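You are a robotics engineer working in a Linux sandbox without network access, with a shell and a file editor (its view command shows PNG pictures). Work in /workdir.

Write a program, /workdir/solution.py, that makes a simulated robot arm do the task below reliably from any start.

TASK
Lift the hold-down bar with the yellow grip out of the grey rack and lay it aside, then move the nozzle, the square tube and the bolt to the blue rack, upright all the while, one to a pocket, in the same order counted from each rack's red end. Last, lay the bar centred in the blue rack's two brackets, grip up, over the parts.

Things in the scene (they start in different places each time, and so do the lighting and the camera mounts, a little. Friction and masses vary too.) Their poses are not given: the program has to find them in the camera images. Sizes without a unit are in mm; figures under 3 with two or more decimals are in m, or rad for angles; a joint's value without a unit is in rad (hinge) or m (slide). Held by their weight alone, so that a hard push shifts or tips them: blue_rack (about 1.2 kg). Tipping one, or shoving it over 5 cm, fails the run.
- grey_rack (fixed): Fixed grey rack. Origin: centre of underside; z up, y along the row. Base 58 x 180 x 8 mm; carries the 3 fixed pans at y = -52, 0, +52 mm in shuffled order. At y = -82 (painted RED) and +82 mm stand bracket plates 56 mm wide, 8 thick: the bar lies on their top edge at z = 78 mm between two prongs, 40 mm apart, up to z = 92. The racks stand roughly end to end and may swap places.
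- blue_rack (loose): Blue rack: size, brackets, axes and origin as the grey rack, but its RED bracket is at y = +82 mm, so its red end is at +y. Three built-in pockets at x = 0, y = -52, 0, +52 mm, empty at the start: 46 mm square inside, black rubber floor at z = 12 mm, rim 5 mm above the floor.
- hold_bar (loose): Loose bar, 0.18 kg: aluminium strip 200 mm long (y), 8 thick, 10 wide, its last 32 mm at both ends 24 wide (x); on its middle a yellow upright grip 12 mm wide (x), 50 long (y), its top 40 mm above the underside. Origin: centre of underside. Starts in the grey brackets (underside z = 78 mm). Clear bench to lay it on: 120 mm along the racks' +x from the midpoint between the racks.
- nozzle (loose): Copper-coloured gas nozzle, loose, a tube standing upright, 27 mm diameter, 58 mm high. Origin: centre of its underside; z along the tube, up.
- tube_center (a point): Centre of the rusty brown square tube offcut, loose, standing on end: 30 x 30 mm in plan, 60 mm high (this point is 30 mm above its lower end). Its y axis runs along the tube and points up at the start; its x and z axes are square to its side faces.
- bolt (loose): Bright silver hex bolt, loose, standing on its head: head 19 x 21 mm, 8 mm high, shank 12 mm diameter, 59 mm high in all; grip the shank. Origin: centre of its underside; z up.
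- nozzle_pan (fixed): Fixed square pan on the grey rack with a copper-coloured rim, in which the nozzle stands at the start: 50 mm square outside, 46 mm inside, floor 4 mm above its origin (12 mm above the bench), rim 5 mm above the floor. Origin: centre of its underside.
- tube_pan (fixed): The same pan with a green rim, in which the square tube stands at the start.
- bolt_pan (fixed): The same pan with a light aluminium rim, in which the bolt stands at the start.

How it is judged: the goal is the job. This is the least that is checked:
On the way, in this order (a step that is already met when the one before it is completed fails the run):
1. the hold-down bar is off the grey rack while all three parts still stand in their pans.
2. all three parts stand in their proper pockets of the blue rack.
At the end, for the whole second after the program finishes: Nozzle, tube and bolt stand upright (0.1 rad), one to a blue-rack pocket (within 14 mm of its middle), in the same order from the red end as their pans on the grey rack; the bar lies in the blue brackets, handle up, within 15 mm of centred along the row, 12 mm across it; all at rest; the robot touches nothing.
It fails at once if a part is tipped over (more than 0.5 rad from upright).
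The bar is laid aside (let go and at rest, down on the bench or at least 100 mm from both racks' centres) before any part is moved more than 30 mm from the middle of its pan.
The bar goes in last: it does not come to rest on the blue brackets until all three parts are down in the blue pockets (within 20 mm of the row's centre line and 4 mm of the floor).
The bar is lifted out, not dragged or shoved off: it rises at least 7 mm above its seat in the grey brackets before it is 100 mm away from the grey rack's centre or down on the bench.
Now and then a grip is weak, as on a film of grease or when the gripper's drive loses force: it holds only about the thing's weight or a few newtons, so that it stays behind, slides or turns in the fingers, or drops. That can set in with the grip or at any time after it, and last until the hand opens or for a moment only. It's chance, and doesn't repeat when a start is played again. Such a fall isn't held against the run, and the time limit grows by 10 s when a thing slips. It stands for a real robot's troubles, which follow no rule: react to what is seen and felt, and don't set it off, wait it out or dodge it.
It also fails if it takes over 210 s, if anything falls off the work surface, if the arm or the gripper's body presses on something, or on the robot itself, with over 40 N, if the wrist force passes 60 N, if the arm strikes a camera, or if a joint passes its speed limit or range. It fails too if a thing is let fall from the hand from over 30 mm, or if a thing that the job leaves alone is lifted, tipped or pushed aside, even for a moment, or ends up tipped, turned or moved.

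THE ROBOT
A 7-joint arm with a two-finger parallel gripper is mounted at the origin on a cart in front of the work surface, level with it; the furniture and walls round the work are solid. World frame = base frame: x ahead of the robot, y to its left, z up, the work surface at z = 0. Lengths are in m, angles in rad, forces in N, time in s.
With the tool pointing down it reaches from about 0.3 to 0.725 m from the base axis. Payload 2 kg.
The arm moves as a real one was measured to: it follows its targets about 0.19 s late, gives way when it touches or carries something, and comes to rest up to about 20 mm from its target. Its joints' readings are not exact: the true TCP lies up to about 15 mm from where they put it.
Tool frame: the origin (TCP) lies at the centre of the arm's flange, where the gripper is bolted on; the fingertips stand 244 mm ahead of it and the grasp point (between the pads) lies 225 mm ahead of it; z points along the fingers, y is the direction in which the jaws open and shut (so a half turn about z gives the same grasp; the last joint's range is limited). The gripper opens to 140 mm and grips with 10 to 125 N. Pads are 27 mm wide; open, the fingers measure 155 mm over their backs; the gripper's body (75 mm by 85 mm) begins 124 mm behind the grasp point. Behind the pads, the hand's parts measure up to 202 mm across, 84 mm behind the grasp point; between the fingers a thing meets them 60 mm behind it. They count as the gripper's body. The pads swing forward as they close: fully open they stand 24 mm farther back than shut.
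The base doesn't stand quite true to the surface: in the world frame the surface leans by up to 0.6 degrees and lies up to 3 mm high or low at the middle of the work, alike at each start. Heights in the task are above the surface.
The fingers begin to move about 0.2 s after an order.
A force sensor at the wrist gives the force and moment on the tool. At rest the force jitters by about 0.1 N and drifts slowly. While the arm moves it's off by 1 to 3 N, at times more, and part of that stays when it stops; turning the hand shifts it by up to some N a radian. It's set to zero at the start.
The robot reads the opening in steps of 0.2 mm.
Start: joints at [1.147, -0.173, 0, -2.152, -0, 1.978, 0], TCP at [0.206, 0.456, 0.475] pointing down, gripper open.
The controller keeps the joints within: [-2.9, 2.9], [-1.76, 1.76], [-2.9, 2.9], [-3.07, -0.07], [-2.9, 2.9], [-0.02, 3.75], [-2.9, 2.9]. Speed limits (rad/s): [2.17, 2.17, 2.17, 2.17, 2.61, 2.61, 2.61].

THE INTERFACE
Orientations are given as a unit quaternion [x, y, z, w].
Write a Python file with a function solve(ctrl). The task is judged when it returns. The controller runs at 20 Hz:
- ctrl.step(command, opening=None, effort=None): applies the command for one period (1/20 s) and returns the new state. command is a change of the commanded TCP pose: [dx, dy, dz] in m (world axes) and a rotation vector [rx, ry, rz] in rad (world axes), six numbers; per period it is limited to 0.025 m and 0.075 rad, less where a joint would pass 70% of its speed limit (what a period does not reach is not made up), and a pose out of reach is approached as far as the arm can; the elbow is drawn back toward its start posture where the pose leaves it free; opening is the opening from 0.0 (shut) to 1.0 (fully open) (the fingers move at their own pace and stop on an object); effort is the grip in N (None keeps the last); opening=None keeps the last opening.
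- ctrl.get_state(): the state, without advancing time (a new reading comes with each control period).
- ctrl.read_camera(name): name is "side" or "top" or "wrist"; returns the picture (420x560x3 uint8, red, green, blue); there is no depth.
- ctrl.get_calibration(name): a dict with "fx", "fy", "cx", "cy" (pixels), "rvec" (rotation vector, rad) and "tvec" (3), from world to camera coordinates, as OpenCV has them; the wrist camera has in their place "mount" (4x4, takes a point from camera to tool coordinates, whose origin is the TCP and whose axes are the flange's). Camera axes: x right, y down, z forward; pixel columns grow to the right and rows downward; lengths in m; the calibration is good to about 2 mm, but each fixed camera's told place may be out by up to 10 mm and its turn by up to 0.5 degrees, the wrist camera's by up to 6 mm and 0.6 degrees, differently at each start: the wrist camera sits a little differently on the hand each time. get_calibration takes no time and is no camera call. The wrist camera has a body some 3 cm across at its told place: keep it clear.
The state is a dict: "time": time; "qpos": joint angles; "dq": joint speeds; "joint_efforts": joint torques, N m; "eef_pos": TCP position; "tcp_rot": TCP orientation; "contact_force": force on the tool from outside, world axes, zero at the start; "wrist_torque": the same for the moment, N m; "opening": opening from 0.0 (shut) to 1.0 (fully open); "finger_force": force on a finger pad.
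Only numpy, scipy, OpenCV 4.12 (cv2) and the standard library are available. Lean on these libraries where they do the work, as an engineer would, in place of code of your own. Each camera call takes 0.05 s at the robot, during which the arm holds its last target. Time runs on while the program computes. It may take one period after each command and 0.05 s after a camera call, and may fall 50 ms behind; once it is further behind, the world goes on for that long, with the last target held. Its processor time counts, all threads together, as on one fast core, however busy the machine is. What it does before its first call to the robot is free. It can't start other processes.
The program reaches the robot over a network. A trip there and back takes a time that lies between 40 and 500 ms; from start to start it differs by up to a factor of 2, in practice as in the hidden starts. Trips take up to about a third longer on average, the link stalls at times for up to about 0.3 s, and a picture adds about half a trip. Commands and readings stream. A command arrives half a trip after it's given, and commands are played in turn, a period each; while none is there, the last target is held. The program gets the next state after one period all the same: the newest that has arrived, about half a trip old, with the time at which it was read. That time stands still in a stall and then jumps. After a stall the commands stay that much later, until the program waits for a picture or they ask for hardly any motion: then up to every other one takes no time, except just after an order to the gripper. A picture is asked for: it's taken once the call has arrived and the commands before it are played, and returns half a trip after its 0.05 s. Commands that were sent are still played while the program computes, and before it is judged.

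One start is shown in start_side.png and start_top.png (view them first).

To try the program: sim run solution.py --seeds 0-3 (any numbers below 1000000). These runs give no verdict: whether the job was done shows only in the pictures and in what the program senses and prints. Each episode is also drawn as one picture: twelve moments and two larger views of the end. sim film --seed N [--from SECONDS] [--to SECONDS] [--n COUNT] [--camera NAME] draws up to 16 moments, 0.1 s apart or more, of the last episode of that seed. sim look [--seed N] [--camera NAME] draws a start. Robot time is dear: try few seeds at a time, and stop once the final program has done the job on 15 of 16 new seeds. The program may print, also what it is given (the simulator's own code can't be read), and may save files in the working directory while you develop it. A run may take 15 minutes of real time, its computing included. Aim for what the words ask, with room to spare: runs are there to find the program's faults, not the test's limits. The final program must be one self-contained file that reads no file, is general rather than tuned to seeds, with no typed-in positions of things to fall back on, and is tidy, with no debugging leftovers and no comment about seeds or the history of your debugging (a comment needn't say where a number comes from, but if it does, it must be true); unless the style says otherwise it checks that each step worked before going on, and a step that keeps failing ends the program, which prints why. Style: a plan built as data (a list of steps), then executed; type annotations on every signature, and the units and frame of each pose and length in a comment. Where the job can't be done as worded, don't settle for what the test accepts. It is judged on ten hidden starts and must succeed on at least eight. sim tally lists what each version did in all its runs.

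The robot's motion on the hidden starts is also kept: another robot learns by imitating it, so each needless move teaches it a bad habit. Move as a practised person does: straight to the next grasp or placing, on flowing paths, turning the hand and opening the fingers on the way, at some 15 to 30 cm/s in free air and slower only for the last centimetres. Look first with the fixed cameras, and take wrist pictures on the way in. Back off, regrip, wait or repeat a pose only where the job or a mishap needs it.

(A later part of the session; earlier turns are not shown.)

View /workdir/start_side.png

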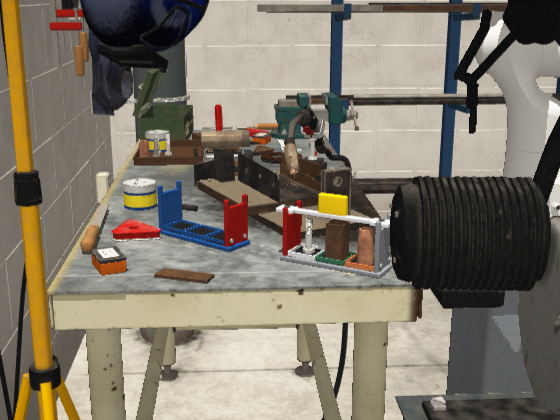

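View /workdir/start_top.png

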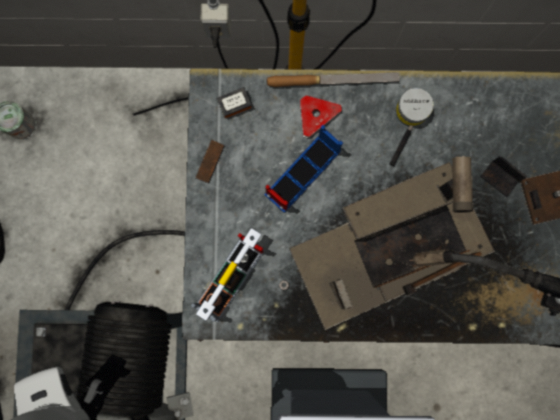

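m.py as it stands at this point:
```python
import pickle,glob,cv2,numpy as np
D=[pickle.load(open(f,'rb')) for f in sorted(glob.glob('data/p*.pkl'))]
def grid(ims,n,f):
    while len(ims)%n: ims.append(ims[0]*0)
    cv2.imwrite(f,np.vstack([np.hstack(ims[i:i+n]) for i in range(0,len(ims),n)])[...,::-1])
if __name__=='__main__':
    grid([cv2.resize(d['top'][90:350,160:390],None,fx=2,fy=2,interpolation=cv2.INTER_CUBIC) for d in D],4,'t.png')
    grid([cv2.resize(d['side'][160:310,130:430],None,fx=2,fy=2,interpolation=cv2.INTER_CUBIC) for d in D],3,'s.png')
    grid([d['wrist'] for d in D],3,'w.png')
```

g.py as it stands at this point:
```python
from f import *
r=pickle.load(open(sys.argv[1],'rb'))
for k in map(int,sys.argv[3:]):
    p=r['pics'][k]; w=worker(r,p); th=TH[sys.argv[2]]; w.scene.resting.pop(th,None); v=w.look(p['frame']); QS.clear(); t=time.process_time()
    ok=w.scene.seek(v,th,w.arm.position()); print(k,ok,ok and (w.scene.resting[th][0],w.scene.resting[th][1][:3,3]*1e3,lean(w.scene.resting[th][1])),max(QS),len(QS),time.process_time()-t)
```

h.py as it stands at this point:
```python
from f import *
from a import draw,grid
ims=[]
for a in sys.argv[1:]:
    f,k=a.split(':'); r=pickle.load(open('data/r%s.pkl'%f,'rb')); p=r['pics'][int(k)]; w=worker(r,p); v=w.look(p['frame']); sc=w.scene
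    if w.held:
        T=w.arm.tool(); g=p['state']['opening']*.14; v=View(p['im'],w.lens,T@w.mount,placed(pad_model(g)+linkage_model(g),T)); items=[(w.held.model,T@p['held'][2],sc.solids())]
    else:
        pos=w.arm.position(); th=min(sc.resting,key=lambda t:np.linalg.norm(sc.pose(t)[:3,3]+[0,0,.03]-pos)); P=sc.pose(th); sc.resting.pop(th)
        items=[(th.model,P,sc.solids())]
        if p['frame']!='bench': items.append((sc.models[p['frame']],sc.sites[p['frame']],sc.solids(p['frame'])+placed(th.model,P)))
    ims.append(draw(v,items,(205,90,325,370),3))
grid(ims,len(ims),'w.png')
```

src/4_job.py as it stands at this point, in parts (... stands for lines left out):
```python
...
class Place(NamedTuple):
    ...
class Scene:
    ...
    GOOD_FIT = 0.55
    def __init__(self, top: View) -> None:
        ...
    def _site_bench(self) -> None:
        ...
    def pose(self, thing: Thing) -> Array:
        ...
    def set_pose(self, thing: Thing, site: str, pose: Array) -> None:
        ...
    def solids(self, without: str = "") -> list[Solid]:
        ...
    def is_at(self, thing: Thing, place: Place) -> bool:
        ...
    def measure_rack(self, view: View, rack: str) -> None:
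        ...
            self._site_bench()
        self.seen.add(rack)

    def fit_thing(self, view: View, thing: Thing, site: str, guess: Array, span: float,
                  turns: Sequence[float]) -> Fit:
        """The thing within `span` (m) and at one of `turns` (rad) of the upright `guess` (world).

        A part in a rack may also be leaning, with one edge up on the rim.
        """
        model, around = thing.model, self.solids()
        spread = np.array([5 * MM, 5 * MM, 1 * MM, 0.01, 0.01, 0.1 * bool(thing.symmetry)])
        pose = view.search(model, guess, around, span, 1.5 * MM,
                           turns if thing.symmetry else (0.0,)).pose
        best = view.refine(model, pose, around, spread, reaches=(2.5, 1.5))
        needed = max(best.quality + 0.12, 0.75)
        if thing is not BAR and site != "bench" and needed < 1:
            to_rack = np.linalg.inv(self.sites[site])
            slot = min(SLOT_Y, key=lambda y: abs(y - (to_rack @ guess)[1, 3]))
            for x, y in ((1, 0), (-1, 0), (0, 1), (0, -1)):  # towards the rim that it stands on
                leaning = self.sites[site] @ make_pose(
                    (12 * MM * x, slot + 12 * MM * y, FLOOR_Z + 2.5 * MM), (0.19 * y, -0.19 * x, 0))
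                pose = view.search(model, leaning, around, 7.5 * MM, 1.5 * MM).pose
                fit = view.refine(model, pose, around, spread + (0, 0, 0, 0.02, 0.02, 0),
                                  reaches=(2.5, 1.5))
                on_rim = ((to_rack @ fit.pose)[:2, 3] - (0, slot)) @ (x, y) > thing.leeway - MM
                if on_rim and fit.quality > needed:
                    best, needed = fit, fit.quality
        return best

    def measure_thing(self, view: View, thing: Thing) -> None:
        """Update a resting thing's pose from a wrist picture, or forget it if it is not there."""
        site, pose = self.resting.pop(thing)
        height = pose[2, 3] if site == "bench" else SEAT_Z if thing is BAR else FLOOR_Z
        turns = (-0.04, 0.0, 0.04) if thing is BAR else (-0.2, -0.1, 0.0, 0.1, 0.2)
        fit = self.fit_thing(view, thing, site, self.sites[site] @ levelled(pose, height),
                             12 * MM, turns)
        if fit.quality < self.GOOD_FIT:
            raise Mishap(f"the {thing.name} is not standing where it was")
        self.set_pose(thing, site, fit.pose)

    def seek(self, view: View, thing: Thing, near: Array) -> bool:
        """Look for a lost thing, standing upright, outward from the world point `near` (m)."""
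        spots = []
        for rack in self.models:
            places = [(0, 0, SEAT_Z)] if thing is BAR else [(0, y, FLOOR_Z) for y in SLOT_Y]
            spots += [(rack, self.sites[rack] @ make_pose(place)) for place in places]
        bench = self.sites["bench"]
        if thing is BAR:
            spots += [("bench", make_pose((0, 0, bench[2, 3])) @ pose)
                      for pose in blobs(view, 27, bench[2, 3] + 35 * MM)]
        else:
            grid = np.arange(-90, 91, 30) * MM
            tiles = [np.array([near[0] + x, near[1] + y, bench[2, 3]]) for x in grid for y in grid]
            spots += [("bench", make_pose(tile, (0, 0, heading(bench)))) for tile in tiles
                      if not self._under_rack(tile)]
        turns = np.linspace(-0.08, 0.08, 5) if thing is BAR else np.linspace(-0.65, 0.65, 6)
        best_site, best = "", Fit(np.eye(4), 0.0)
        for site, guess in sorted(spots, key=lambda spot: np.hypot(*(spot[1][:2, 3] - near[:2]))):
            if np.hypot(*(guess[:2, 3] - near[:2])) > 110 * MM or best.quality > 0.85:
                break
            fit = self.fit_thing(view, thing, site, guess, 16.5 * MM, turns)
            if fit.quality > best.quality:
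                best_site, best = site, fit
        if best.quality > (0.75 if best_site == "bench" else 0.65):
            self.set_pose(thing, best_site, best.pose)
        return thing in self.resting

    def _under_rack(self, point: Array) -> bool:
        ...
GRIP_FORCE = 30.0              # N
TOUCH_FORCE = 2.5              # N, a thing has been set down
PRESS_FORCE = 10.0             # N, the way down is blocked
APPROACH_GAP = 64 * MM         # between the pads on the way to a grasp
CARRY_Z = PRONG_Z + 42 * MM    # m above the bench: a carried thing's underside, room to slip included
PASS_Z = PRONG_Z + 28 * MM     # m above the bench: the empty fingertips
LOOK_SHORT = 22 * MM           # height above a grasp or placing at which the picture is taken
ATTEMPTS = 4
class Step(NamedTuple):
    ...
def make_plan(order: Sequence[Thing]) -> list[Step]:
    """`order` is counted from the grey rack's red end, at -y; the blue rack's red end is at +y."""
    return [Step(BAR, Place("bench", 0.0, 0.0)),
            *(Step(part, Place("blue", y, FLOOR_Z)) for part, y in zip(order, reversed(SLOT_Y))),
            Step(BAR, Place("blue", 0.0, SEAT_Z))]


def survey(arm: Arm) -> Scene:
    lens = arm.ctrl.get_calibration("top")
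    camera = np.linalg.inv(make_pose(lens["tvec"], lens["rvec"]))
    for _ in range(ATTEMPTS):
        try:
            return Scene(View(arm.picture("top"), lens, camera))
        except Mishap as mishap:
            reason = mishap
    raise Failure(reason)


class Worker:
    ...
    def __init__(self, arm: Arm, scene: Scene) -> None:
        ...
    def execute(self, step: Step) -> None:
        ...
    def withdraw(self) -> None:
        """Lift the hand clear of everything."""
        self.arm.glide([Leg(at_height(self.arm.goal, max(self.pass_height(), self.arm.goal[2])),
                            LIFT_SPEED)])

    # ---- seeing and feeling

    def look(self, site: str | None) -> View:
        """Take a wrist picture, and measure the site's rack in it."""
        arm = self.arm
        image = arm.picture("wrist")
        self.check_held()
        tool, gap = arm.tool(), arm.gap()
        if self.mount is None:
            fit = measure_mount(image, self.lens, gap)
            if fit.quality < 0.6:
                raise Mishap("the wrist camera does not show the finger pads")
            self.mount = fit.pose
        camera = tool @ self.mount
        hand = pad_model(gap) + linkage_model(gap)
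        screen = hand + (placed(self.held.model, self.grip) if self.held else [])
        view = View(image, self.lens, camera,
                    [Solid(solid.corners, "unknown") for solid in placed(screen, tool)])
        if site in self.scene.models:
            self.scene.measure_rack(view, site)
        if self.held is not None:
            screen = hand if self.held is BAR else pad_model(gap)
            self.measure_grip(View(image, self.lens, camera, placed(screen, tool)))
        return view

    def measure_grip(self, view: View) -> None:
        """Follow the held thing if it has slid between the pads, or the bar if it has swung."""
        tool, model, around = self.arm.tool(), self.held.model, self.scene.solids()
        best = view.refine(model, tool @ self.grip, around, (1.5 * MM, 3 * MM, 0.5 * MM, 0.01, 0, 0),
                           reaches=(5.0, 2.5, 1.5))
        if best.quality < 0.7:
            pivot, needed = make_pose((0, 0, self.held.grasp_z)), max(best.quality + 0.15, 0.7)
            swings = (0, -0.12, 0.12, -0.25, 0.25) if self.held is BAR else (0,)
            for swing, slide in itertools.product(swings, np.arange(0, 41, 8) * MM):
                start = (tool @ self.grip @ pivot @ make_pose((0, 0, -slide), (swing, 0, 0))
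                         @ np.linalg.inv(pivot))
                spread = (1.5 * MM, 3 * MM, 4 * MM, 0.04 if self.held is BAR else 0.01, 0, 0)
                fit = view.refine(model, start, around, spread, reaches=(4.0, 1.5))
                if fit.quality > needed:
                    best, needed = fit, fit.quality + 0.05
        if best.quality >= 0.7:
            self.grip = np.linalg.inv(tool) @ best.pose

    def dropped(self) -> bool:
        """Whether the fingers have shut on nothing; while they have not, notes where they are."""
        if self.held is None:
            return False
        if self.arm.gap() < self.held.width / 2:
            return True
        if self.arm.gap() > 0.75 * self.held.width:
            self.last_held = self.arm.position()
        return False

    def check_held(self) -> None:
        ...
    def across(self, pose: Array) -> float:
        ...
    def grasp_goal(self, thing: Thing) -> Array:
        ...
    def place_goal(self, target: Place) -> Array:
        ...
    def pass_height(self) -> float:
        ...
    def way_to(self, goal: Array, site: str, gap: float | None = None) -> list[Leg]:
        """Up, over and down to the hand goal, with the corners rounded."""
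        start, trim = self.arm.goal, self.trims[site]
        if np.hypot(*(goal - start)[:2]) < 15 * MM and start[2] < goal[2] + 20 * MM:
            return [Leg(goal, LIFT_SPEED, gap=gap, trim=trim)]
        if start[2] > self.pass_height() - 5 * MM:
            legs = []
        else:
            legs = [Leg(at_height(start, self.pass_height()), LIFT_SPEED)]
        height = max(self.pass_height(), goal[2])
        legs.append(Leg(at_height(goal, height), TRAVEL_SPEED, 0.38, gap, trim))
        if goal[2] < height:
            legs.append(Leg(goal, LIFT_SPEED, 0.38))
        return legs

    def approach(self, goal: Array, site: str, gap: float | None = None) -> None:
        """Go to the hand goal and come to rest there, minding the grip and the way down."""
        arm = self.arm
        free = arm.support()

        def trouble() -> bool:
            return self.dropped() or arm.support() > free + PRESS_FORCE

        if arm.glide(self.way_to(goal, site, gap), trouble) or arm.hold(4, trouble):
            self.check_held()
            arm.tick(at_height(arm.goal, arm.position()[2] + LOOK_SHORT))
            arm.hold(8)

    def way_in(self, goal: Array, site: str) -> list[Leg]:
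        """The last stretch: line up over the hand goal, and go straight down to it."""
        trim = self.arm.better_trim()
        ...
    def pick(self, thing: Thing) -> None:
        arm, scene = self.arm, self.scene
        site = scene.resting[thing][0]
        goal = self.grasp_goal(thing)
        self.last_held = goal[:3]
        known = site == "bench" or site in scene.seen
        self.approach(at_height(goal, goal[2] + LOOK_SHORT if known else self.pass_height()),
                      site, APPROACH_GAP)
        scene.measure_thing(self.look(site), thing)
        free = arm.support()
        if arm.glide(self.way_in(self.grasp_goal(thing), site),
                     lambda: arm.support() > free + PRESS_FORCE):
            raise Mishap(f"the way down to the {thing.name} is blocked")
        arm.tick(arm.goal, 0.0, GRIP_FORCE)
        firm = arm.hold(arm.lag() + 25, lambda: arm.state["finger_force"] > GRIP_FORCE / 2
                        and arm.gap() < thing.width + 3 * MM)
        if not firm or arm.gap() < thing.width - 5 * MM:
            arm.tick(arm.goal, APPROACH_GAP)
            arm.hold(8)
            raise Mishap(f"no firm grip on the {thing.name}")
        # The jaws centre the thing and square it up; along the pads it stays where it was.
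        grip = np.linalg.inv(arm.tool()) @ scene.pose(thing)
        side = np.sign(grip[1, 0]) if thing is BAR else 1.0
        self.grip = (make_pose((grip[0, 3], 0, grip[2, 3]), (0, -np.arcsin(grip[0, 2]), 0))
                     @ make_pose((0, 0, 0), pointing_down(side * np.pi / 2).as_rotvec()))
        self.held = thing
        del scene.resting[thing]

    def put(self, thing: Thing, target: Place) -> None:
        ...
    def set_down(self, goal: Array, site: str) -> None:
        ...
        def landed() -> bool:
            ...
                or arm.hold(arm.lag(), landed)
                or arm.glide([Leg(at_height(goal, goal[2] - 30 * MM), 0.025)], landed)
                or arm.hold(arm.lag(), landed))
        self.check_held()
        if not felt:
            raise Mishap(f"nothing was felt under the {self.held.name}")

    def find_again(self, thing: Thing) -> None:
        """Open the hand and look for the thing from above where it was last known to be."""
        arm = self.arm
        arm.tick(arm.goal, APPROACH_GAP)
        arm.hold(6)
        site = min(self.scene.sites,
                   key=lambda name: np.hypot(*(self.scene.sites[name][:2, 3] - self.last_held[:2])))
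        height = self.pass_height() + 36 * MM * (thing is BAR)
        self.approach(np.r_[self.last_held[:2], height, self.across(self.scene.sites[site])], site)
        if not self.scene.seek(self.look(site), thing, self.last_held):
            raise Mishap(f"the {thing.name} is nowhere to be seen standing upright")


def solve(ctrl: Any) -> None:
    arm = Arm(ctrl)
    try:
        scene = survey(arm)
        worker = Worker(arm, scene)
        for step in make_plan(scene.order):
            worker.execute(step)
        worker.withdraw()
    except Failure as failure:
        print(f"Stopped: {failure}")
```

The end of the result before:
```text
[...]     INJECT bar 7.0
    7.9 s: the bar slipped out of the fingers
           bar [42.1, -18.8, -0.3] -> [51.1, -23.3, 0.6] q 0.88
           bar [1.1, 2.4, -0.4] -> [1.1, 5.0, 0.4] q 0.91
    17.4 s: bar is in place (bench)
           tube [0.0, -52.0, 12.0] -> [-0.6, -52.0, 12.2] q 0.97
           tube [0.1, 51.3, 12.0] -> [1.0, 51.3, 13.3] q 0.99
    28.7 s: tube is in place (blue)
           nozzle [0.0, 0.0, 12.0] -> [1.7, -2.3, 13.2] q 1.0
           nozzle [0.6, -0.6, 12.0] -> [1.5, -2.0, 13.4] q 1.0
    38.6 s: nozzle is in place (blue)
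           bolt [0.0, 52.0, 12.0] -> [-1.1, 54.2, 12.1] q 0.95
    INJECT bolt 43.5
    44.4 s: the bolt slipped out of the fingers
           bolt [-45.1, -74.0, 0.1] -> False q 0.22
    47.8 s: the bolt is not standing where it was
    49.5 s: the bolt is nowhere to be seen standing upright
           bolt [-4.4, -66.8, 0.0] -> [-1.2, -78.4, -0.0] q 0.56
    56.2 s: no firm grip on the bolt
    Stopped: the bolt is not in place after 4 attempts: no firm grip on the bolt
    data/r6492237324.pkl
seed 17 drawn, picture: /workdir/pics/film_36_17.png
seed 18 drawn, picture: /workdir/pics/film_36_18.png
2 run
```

```bash
cd /workdir; cat > b2.py <<'E'
from m import *
import sys
ims=[]
for a in sys.argv[1:]:
    f,k=a.split(':'); r=pickle.load(open('data/r%s.pkl'%f,'rb'))
    for j in k.split(','):
        p=r['pics'][int(j)]; im=p['im'].copy(); cv2.putText(im,'%s %s t%.1f'%(f[-4:],j,p['state']['time']),(5,20),0,.6,(255,0,255),2); ims.append(im)
grid(ims,4,'w.png')
E
grep -h "look\|INJECT\|s: \|data" i1.txt i2.txt | cut -c1-140 | head -150
```

View /workdir/pics/film_34_15.png

```text
       look 1 grey d [13.6, -8.8, 6.5] q [0.94, 0.95] miss [-8.7, -4.0, 1.8]
    7.4 s: the bar slipped out of the fingers
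       look 2 grey d [-3.7, -2.3, -5.6] q [0.82] miss [4.4, 6.0, 1.5]
       look 3 grey d [1.5, 3.4, 0.1] q [0.96] miss [4.1, 0.7, 0.1]
       look 4 bench d [0.0, 0.0, 0.0] q [0.78] miss [-2.6, -6.5, -5.8] grip d [-1.3, 0.4, 0.4] -24.5
       look 5 bench d [0.0, 0.0, 0.0] q [] miss [0.3, 1.2, -0.4]
    19.5 s: bar is in place (bench)
       look 6 grey d [2.0, 2.4, 5.0] q [0.96] miss [-2.1, 1.5, -0.2]
    INJECT tube 23.8
       look 7 blue d [-1.4, -3.2, 1.5] q [0.87, 0.2, 0.14] miss [-0.5, -4.5, -3.4] grip d [0.0, 0.0, 0.0] -20.0
       look 8 blue d [-1.5, -1.4, 0.5] q [0.88, 0.15, 0.57] miss [-1.3, -3.6, 19.6] grip d [0.0, 0.0, 0.0] -20.0
       look 9 blue d [0.3, 0.5, -0.9] q [0.92] miss [-1.4, -2.5, 0.4]
    28.9 s: the tube came to rest off the middle of its place
       look 10 blue d [-0.6, 0.2, -0.1] q [0.82] miss [-0.8, -1.6, 3.0]
       look 11 blue d [1.0, -0.0, 0.7] q [0.88, 1.0] miss [4.7, 1.4, -6.6] grip d [0.2, 0.2, -0.3] -18.8
       look 12 blue d [-1.2, -0.0, -2.3] q [0.88] miss [-8.8, -0.8, -0.2]
    35.9 s: tube is in place (blue)
       look 13 grey d [-0.1, -1.5, -2.5] q [0.91] miss [-1.4, -1.3, -0.3]
    INJECT nozzle 42.2
       look 14 blue d [1.1, -0.1, 1.4] q [0.92, 0.26, 0.52] miss [-4.2, -1.9, -0.5] grip d [0.0, 0.0, 0.0] -7.8
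       look 15 blue d [-1.5, 1.2, -0.4] q [0.9] miss [0.1, 2.6, -0.5]
    45.7 s: nozzle is in place (blue)
       look 16 grey d [-1.4, 1.9, 3.4] q [0.99] miss [-1.1, -1.0, -0.6]
       look 17 blue d [1.9, -1.0, -1.8] q [0.91, 0.88] miss [-1.3, -0.7, -4.9] grip d [-1.1, 0.7, 0.1] -31.4
       look 18 blue d [-1.9, 0.4, -0.8] q [0.88] miss [-0.7, 4.1, -0.5]
    57.2 s: bolt is in place (blue)
       look 19 bench d [0.0, 0.0, 0.0] q [] miss [-1.9, 6.7, -3.6]
    INJECT bar 62.9
       look 20 blue d [0.0, 0.0, 0.0] q [] miss [1.7, -2.5, 0.6]
    64.3 s: the bar slipped out of the fingers
       look 21 blue d [0.7, 0.3, 5.6] q [0.94] miss [5.4, 5.4, -0.3]
    65.9 s: the bar is nowhere to be seen standing upright
       look 22 blue d [0.3, -3.9, -3.0] q [0.96] miss [5.3, 4.5, -0.4]
    67.6 s: the bar is nowhere to be seen standing upright
       look 23 blue d [0.2, -0.1, -0.8] q [0.97] miss [5.3, 4.2, -0.4]
    69.3 s: the bar is nowhere to be seen standing upright
    Stopped: the bar is not in place after 4 attempts: the bar is nowhere to be seen standing upright
    data/r6399807889.pkl
       look 1 grey d [16.7, 1.6, 5.4] q [0.96, 0.96] miss [-0.7, -1.7, 0.1]
       look 2 bench d [0.0, 0.0, 0.0] q [0.75] miss [-5.5, 1.7, -8.1] grip d [0.1, -0.2, 0.2] -48.9
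       look 3 bench d [0.0, 0.0, 0.0] q [] miss [0.5, -0.1, 0.1]
    11.3 s: bar is in place (bench)
       look 4 grey d [2.1, 0.7, 1.4] q [0.92] miss [-4.9, -2.9, -2.6]
    INJECT nozzle 15.8
       look 5 blue d [1.8, 2.7, -1.2] q [0.98, 0.25, 0.4] miss [1.9, -3.3, -0.7] grip d [0.0, 0.0, 0.0] -5.6
       look 6 blue d [-0.4, 2.1, 0.9] q [0.94, 0.26, 0.55] miss [-4.7, 0.8, 19.1] grip d [0.0, 0.0, 0.0] -5.6
       look 7 blue d [-0.5, 0.9, 1.7] q [0.88] miss [-3.0, -0.5, 1.2]
    21.9 s: the nozzle came to rest off the middle of its place
       look 8 blue d [0.0, -0.3, -0.7] q [0.94] miss [0.3, -1.6, 4.9]
       look 9 blue d [0.7, 1.2, 3.5] q [0.84, 0.22, 0.28] miss [3.2, 2.9, -4.8] grip d [0.0, 0.0, 0.0] 156.5
       look 10 blue d [-0.9, -0.4, -0.9] q [0.79] miss [-6.6, -4.2, -0.0]
    28.9 s: the nozzle is not standing where it was
       look 11 blue d [0.4, -3.3, -3.4] q [0.93] miss [3.2, 1.4, 3.2]
    30.8 s: nozzle is in place (blue)
       look 12 grey d [0.1, 0.9, -0.4] q [0.98] miss [-2.1, -0.3, -2.4]
    INJECT bolt 37.7
       look 13 blue d [1.5, 2.7, -0.4] q [0.82, 0.76] miss [-4.5, -3.4, 1.1] grip d [-2.5, 0.6, 0.1] -31.0
       look 14 blue d [-1.7, -0.4, 0.8] q [0.82] miss [-1.4, -0.9, 0.1]
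    41.0 s: bolt is in place (blue)
       look 15 grey d [0.8, 0.7, 4.9] q [0.85] miss [-0.6, -1.5, -2.4]
       look 16 blue d [1.8, -0.0, -2.4] q [0.82, 0.9] miss [-2.3, 0.9, -4.0] grip d [-2.5, -0.0, 0.2] -39.3
       look 17 blue d [-1.5, -0.1, -0.3] q [0.79] miss [0.8, -0.6, 0.1]
    50.0 s: tube is in place (blue)
       look 18 bench d [0.0, 0.0, 0.0] q [] miss [0.7, -4.0, -3.5]
    INJECT bar 55.1
       look 19 blue d [0.0, 0.0, 0.0] q [] miss [4.2, 0.3, -2.3]
    56.3 s: the bar slipped out of the fingers
       look 20 blue d [5.0, -4.2, -5.7] q [0.8] miss [2.7, 2.2, -1.3]
    58.0 s: the bar is nowhere to be seen standing upright
       look 21 blue d [-0.5, -0.1, 6.1] q [0.79] miss [3.0, 2.4, -0.9]
    59.6 s: the bar is nowhere to be seen standing upright
       look 22 blue d [0.0, 0.2, 0.4] q [0.79] miss [3.0, 2.3, -1.0]
    61.3 s: the bar is nowhere to be seen standing upright
    Stopped: the bar is not in place after 4 attempts: the bar is nowhere to be seen standing upright
    data/r6357127910.pkl
       look 1 grey d [21.9, -11.0, 4.2] q [0.85, 0.96] miss [-8.7, -3.2, 1.7]
    INJECT bar 6.9
    7.9 s: the bar slipped out of the fingers
       look 2 bench d [0.0, 0.0, 0.0] q [] miss [3.3, 2.4, 3.9]
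       look 3 bench d [0.0, 0.0, 0.0] q [] miss [-1.8, -3.3, -2.8]
       look 4 bench d [0.0, 0.0, 0.0] q [0.78] miss [-5.5, 1.4, -4.8] grip d [-0.9, 0.3, -0.3] 6.0
       look 5 bench d [0.0, 0.0, 0.0] q [] miss [1.3, 1.2, -0.5]
    20.4 s: bar is in place (bench)
       look 6 grey d [-0.2, 2.7, 1.4] q [0.9] miss [3.0, 3.6, -1.0]
       look 7 blue d [-0.4, 1.0, 2.2] q [0.97, 1.0] miss [0.1, -3.5, -2.5] grip d [-1.3, 0.0, 0.0] -0.7
       look 8 blue d [0.0, -2.9, 0.4] q [0.93, 1.0] miss [-2.6, -4.7, -4.3] grip d [-0.2, 0.1, -0.0] 1.1
       look 9 blue d [-1.9, 0.7, -0.7] q [0.93] miss [-0.4, 0.7, -0.1]
    31.0 s: nozzle is in place (blue)
       look 10 grey d [0.2, -1.0, -1.9] q [0.96] miss [-2.1, -0.8, 0.3]
       look 11 blue d [1.4, -0.8, 0.5] q [0.93, 1.0] miss [-1.4, -0.7, -6.3] grip d [-2.2, 0.3, -0.1] -3.8
       look 12 blue d [-1.9, 1.3, 0.0] q [0.94] miss [-0.2, 3.1, -0.1]
    40.9 s: tube is in place (blue)
       look 13 grey d [-0.4, 0.3, -1.5] q [0.94] miss [-0.9, -1.9, 0.0]
    INJECT bolt 47.4
    48.4 s: the bolt slipped out of the fingers
       look 14 blue d [-5.0, -6.9, -4.4] q [0.97] miss [3.8, 8.3, 0.3]
       look 15 bench d [0.0, 0.0, 0.0] q [] miss [2.6, 0.4, -0.4]
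    52.4 s: the bolt is not standing where it was
       look 16 blue d [5.4, 4.2, 2.4] q [0.95] miss [7.8, 6.4, 3.0]
       look 17 blue d [6.9, -0.6, 0.6] q [0.97] miss [-3.4, 7.1, -1.8]
    56.4 s: the bolt is not standing where it was
       look 18 blue d [-7.7, -0.3, 0.8] q [0.98] miss [6.6, 9.1, 2.2]
       look 19 bench d [0.0, 0.0, 0.0] q [] miss [-2.6, 0.6, 37.3]
    60.4 s: the way down to the bolt is blocked
    Stopped: the bolt is not in place after 4 attempts: the way down to the bolt is blocked
    data/r6493581161.pkl
       look 1 grey d [8.9, -15.8, 2.7] q [0.97, 0.95] miss [-0.8, -1.2, -0.0]
    INJECT bar 7.0
    7.9 s: the bar slipped out of the fingers
       look 2 bench d [0.0, 0.0, 0.0] q [] miss [1.8, 3.7, 1.8]
       look 3 bench d [0.0, 0.0, 0.0] q [] miss [-5.3, -0.2, -4.4]
       look 4 bench d [0.0, 0.0, 0.0] q [0.8] miss [1.8, 1.6, -6.3] grip d [-4.7, 0.1, 0.2] -31.8
       look 5 bench d [0.0, 0.0, 0.0] q [] miss [-1.0, 2.4, -0.0]
    17.4 s: bar is in place (bench)
       look 6 grey d [1.1, 0.9, -0.6] q [0.96] miss [-4.9, -3.5, -4.1]
       look 7 blue d [-0.3, 4.5, 0.2] q [0.97, 1.0] miss [3.3, -2.8, -1.6] grip d [0.6, -0.1, -0.1] -1.9
       look 8 blue d [-0.3, 3.5, 1.1] q [0.94, 0.74] miss [-4.2, -1.9, -2.8] grip d [0.6, 0.0, 0.1] -9.6
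       look 9 blue d [-0.8, -0.5, -0.3] q [0.95] miss [1.3, 0.0, 0.2]
    28.7 s: tube is in place (blue)
       look 10 grey d [0.6, 0.4, 2.9] q [0.92] miss [-1.2, 0.0, -3.5]
       look 11 blue d [1.0, 0.2, 0.6] q [0.97, 1.0] miss [-0.6, 0.3, -2.1] grip d [-1.1, -0.2, 0.0] -6.7
       look 12 blue d [-1.2, -0.4, 0.3] q [0.97] miss [1.1, -0.1, 0.2]
    38.6 s: nozzle is in place (blue)
       look 13 grey d [1.0, 0.9, 0.7] q [0.98] miss [-1.0, -1.7, -3.1]
    INJECT bolt 43.5
    44.4 s: the bolt slipped out of the fingers
       look 14 bench d [0.0, 0.0, 0.0] q [] miss [2.2, -0.5, 4.4]
       look 15 bench d [0.0, 0.0, 0.0] q [] miss [-3.9, -4.0, 39.7]
    47.8 s: the bolt is not standing where it was
       look 16 bench d [0.0, 0.0, 0.0] q [] miss [7.9, -0.7, -1.7]
    49.5 s: the bolt is nowhere to be seen standing upright
       look 17 bench d [0.0, 0.0, 0.0] q [] miss [7.6, -0.7, -1.7]
       look 18 bench d [0.0, 0.0, 0.0] q [] miss [-2.4, -2.3, -2.6]
    56.2 s: no firm grip on the bolt
    Stopped: the bolt is not in place after 4 attempts: no firm grip on the bolt
    data/r6492237324.pkl
```

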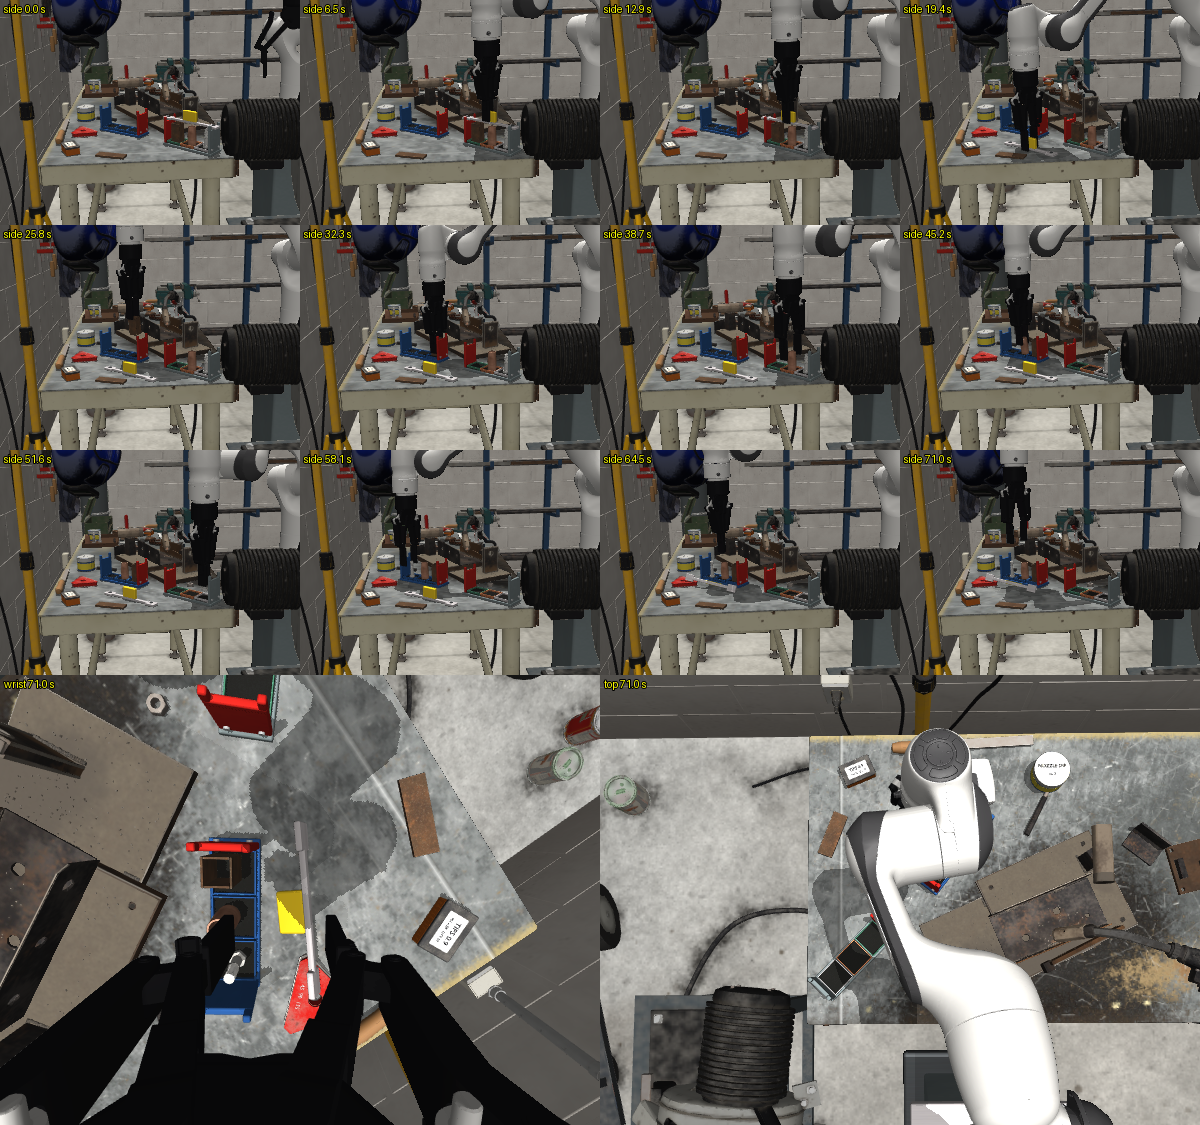

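```bash
cd /workdir; cat > b3.py <<'E'
from m import *
import sys
ims=[]
for a in sys.argv[1:]:
    f,k=a.split(':'); r=pickle.load(open('data/r%s.pkl'%f,'rb'))
    for j in k.split(','):
        p=r['pics'][int(j)]; im=cv2.resize(((p['im'][150:320,205:325]/255.)**0.7*255).astype(np.uint8),None,fx=3,fy=3,interpolation=cv2.INTER_CUBIC); cv2.putText(im,'%s %s gap%.1f'%(f[-4:],j,p['state']['opening']*140),(5,20),0,.6,(255,0,255),2); ims.append(im)
grid(ims,6,'w.png')
E
python3 b3.py 6399807889:7,8,9,10,11,12,14,15,16 6357127910:5,6,7,8,9,10,11,13,14
```

View /workdir/w.png

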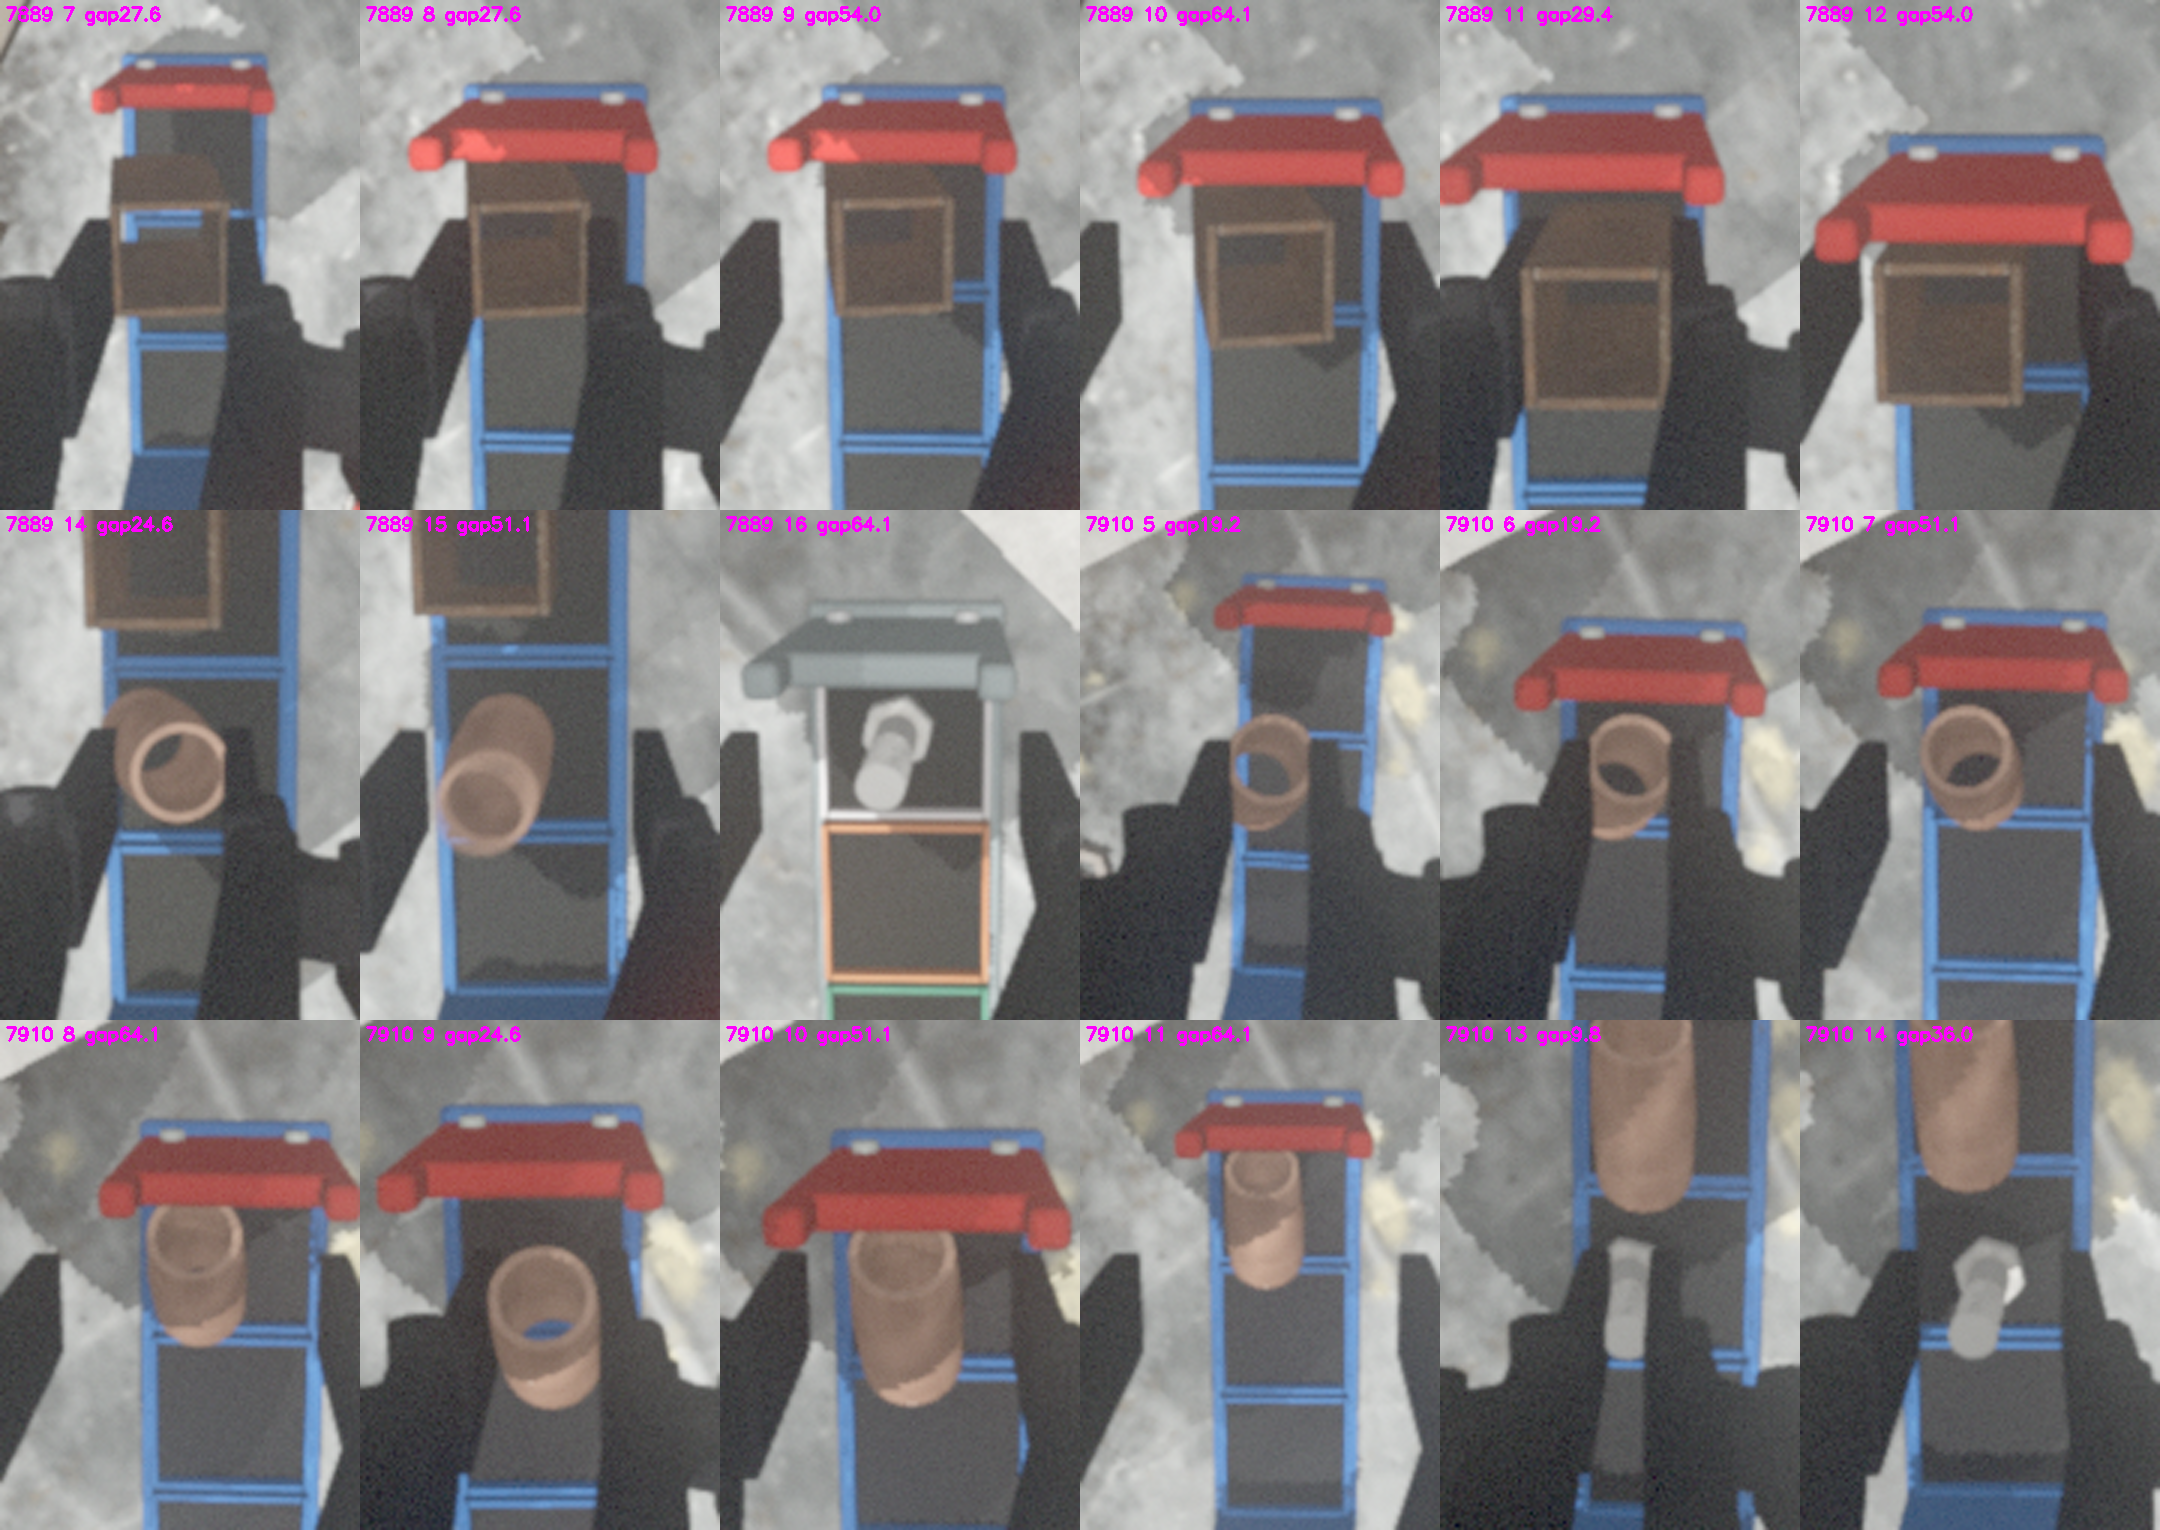

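```bash
cd /workdir; python3 - <<'E'
def sub(s,a,b):
    assert a in s,a
    return s.replace(a,b)
s=open('src/4_job.py').read()
a=s.index("        needed = max(best.quality + 0.12, 0.75)"); b=s.index("    def measure_thing(")
s=s[:a]+'''        if thing is BAR or site == "bench" or best.quality > 0.85:
            return best
        needed = max(best.quality + 0.12, 0.7)
        to_rack = np.linalg.inv(self.sites[site])
        slot = min(SLOT_Y, key=lambda y: abs(y - (to_rack @ guess)[1, 3]))
        for angle, (x, y) in itertools.product((0.19, 0.38), ((1, 0), (-1, 0), (0, 1), (0, -1))):
            foot = (12 * MM * x, slot + 12 * MM * y, FLOOR_Z + angle * 13 * MM)
            leaning = self.sites[site] @ make_pose(foot, (angle * y, -angle * x, 0))
            pose = view.search(model, leaning, around, 9 * MM, 1.5 * MM).pose
            fit = view.refine(model, pose, around, spread + (0, 0, 0, 0.04, 0.04, 0),
                              reaches=(2.5, 1.5))
            foot_out = ((to_rack @ fit.pose)[:2, 3] - (0, slot)) @ (x, y)
            if foot_out > thing.leeway - MM and fit.quality > needed:
                best, needed = fit, fit.quality
        return best

'''+s[b:]
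s=sub(s,"A part in a rack may also be leaning, with one edge up on the rim.","A part in a rack may also be leaning, with its foot out on the rim.")
s=sub(s,'''if best.quality > (0.75 if best_site == "bench" else 0.65):''','''if best.quality > (0.85 if best_site == "bench" and thing is not BAR else 0.7):''')
a=s.index("    def measure_grip("); b=s.index("    def dropped")
s=s[:a]+'''    def measure_grip(self, view: View) -> None:
        """Follow the held thing if it has slid or swung between the pads."""
        tool, model, around = self.arm.tool(), self.held.model, self.scene.solids()
        best = view.refine(model, tool @ self.grip, around, (1.5 * MM, 3 * MM, 0.5 * MM, 0.01, 0, 0),
                           reaches=(5.0, 2.5, 1.5))
        needed = max(best.quality + 0.2, 0.65)
        if best.quality < 0.6:
            pinch = apply(np.linalg.inv(self.grip), GRASP_POINT)  # m, in the thing's frame
            for swing, slide in itertools.product((0, -0.15, 0.15, -0.3, 0.3), range(0, 41, 10)):
                start = (tool @ self.grip @ make_pose(pinch - (0, 0, slide * MM), (swing, 0, 0))
                         @ make_pose(-pinch))
                start = view.search(model, start, around, 4 * MM, 2 * MM).pose
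                fit = view.refine(model, start, around, (1.5 * MM, 3 * MM, 4 * MM, 0.05, 0.02, 0),
                                  reaches=(3.0, 1.5))
                if fit.quality > needed:
                    best, needed = fit, fit.quality + 0.05
        if best.quality >= 0.6:
            self.grip = np.linalg.inv(tool) @ best.pose

'''+s[b:]
a=s.index("        if start[2] > self.pass_height() - 5 * MM:"); b=s.index("    def approach(")
s=s[:a]+'''        height = max(self.pass_height(), start[2], goal[2])
        rise, fall = height - start[2], height - goal[2]
        legs = [Leg(at_height(goal, height), TRAVEL_SPEED, corner(rise), gap, trim)]
        if rise > 5 * MM:
            legs.insert(0, Leg(at_height(start, height), LIFT_SPEED))
        if fall > 0:
            legs.append(Leg(goal, LIFT_SPEED, corner(fall)))
        return legs

'''+s[b:]
s=sub(s,'''def survey(''','''def corner(height: float) -> float:
    """For how long (s) a rise or fall of `height` (m) may overlap the level stretch."""
    return min(0.38, height / LIFT_SPEED)


def survey(''')
s=sub(s,'''            arm.hold(8)

    def way_in''','''            arm.hold(8)
            if self.held is None or np.hypot(*(goal - arm.goal)[:2]) > 15 * MM:
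                raise Mishap("the way is blocked")

    def way_in''')
a=s.index("    def find_again("); b=s.index("def solve(")
s=s[:a]+'''    def find_again(self, thing: Thing) -> None:
        """Open the hand and look for the thing from above, about where it was last known to be."""
        arm, scene = self.arm, self.scene
        arm.tick(arm.goal, APPROACH_GAP)
        arm.hold(6)
        site = min(scene.sites,
                   key=lambda name: np.hypot(*(scene.sites[name][:2, 3] - self.last_held[:2])))
        height = self.pass_height() + 36 * MM * (thing is BAR)
        yaw = self.across(scene.sites[site])
        for along in (0.0, 70 * MM, -70 * MM):
            spot = self.last_held + along * scene.sites[site][:3, 1]
            self.approach(np.r_[spot[:2], height, yaw], site)
            if not scene.seek(self.look(site), thing, spot):
                continue
            if scene.resting[thing][0] != "bench" or thing is BAR:
                return
            # Clutter on the bench can pass for a part from one side: confirm from above it.
            spot = scene.pose(thing)[:3, 3]
            del scene.resting[thing]
            self.approach(np.r_[spot[:2], height, yaw], "bench")
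            if scene.seek(self.look("bench"), thing, spot):
                if np.linalg.norm(scene.pose(thing)[:3, 3] - spot) < 10 * MM:
                    return
                del scene.resting[thing]
        raise Failure(f"the {thing.name} is nowhere to be seen standing upright")


'''+s[b:]
s=sub(s,"def look(self, site: str | None)","def look(self, site: str)")
open('src/4_job.py','w').write(s)
E
cat src/[1-4]_*.py > vis.py; python3 f.py $(ls -t data/r*.pkl | head -19) | grep -v "rest bar\|held bar .*\] 0.[78][0-9] \[.* 0.0[0-9]$"; python3 g.py data/r6357127910.pkl nozzle 7 8 10 11;  python3 g.py data/r6493581161.pkl bolt 14 16 18; python3 g.py data/r6492237324.pkl bolt 14 16 17
```

```text
data/r6493581161.pkl
4 held bar [0.78] 0 [-0.9  0.3 -0.3] 0.01
15 the bolt is not standing where it was [0.22]
19 rest bolt [0.65] [-82.  -48.5   0.1] lean 0.00 0.01
data/r6492237324.pkl
2 the bolt is not standing where it was [0.0, 0.0, 0.0, 0.0, 0.0, 0.0, 0.0, 0.0, 0.0]
4 held bar [0.8] 0 [-4.7  0.1  0.2] 0.02
8 held tube [0.93, 0.74] 0.74 [0.6 0.  0.1] 0.03
15 the bolt is not standing where it was [0.22]
18 rest bolt [0.56] [ -1.2 -78.4  -0. ] lean 0.00 0.01
data/r6399807889.pkl
2 rest nozzle [0.75, 0.38, 0.66, 0.76, 0.65, 0.55, 0.62, 0.47, 0.79] [-5.9 -4.3 12. ] lean 0.01 0.12
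4 held bar [0.78] 0 [-1.3  0.4  0.4] 0.02
7 held tube [0.93, 0.52] 1.0 [16.1  0.4 46. ] 0.26
8 held tube [0.87, 0.5] 0.86 [16.2  0.7 45.9] 0.26
9 rest tube [0.61, 0.58, 0.96, 0.79, 0.95, 0.51, 0.5, 0.83, 0.62] [-11.7  52.9  14. ] lean 0.18 0.13
10 rest tube [0.76, 0.43, 0.97, 0.78, 0.69, 0.38, 0.56, 0.86, 0.62] [-11.7  53.2  13.7] lean 0.17 0.13
14 held nozzle [0.92, 0.51] 1.0 [ 9.9 -1.6 32.2] 0.25
data/r6357127910.pkl
2 held bar [0.75] 0 [ 0.1 -0.2  0.2] 0.01
5 held nozzle [0.97, 0.47] 1.0 [ 6.1  1.6 32.7] 0.23
6 held nozzle [0.94, 0.5] 1.0 [ 3.5  1.5 22.2] 0.22
7 rest nozzle [0.38, 0.34, 1.0, 0.58, 0.6, 0.3, 0.44, 0.58, 1.0] [-14.3  48.7  14.6] lean 0.15 0.11
8 rest nozzle [0.57, 0.4, 0.76, 0.96, 0.61, 0.32, 0.18, 0.8, 0.7] [-12.   63.   13.9] lean 0.20 0.11
9 held nozzle [0.82, 0.47] 0.66 [0. 0. 0.] 0.25
10 rest nozzle [0.44, 0.38, 0.78, 0.96, 0.63, 0.42, 0.39, 0.76, 0.46] [-9.  60.8 13.2] lean 0.23 0.12
11 the bar is not standing where it was [0.0]
13 held bolt [0.84, 0.76] 0.76 [-2.5  0.6  0.1] 0.03
21 rest tube [0.82, 0.59, 0.63, 0.57, 0.7, 0.47, 0.6, 0.42, 0.57] [  0.9 -54.8  11.8] lean 0.00 0.13
22 rest tube [0.76, 0.62, 0.65, 0.53, 0.71, 0.5, 0.56, 0.42, 0.54] [  0.9 -54.8  11.8] lean 0.01 0.13
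data/r6222691673.pkl
5 held bolt [0.94, 0.78] 0.78 [-3.2  0.   0.1] 0.03
12 held nozzle [0.94, 1.0] 1.0 [-3.8 -0.3  0. ] 0.03
data/r6220899902.pkl
data/r6150534137.pkl
11 rest nozzle [0.82, 0.69, 0.53, 0.88, 0.68, 0.43, 0.37, 0.78, 0.57] [-0.3 51.4 12.6] lean 0.01 0.12
data/r6146018353.pkl
12 held bolt [0.92, 0.83] 0.83 [-4.6 -0.1  0.2] 0.04
15 held bar [0.98, 0.8] 0.8 [-4.3  0.4 -0.2] 0.03
data/r6143297988.pkl
data/r6138071682.pkl
data/r5726290348.pkl
data/r5705098763.pkl
2 held bar [0.79] 0 [ 1.4 -0.2  0.7] 0.01
5 held tube [0.95, 0.83] 0.83 [-3.7 -0.9  0.4] 0.03
8 rest tube [0.46, 0.61, 0.76, 0.73, 0.93, 0.19, 0.43, 0.72, 0.47] [ 4.  39.3 15.2] lean 0.18 0.12
9 the bar is not standing where it was [0.0]
10 the tube is not standing where it was [0.03]
12 the tube is not standing where it was [0.0, 0.0, 0.0, 0.0, 0.0, 0.0, 0.0, 0.0, 0.0]
data/r5642825107.pkl
2 held bar [0.72] 0 [ 0.2 -0.5  0.6] 0.01
9 held bolt [0.97, 0.79] 0.79 [-1.9  0.2  0.1] 0.03
data/r5642564121.pkl
2 held bar [0.69] 0 [-0.4 -0.   0.6] 0.02
9 held bolt [0.92, 0.76] 0.76 [-1.9 -0.   0.1] 0.04
15 held bar [0.96, 0.68] 0.68 [-2.4  0.4 -0.5] 0.03
data/r5640101885.pkl
13 rest tube [0.8, 0.61, 0.76, 0.59, 0.59, 0.33, 0.51, 0.33, 0.68] [  4.3 -50.1  11.5] lean 0.02 0.14
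data/r5638977237.pkl
data/r5461648431.pkl
2 rest tube [0.83, 0.5, 0.7, 0.53, 0.67, 0.38, 0.35, 0.57, 0.66] [ 1.4 -0.5 12. ] lean 0.00 0.12
16 rest tube [0.84, 0.5, 0.75, 0.47, 0.73, 0.4, 0.4, 0.45, 0.47] [ 1.9 -0.9 12.1] lean 0.02 0.13
data/r5438450152.pkl
11 rest bolt [0.8, 0.58, 0.64, 0.83, 0.54, 0.56, 0.45, 0.55, 0.56] [-3.1 53.5 11.9] lean 0.01 0.11
data/r5433388177.pkl
9 held bolt [0.97, 0.71] 0.71 [-2.7  0.7  0.1] 0.03
7 True ('blue', array([-14.4,  48.7,  14.7]), 0.15631526939445795) 1.0 9 0.09797566000000002
8 True ('blue', array([-11.9,  63.2,  13.8]), 0.20183741165112287) 0.95 9 0.09170800000000012
10 True ('blue', array([-9.2, 61.2, 13.4]), 0.2418340592935474) 0.97 9 0.09681585000000004
11 True ('blue', array([-8.1, 64.3, 17.4]), 0.3989856772174957) 0.98 9 0.08879717000000009
14 False False 0.77 61 0.55751644
16 False False 0.71 55 0.5389473200000001
18 False False 0.91 60 0.5584105299999997
14 False False 0.81 46 0.4961740090000001
16 False False 0.64 56 0.5227643900000001
17 False False 0.64 56 0.5134418799999998
```

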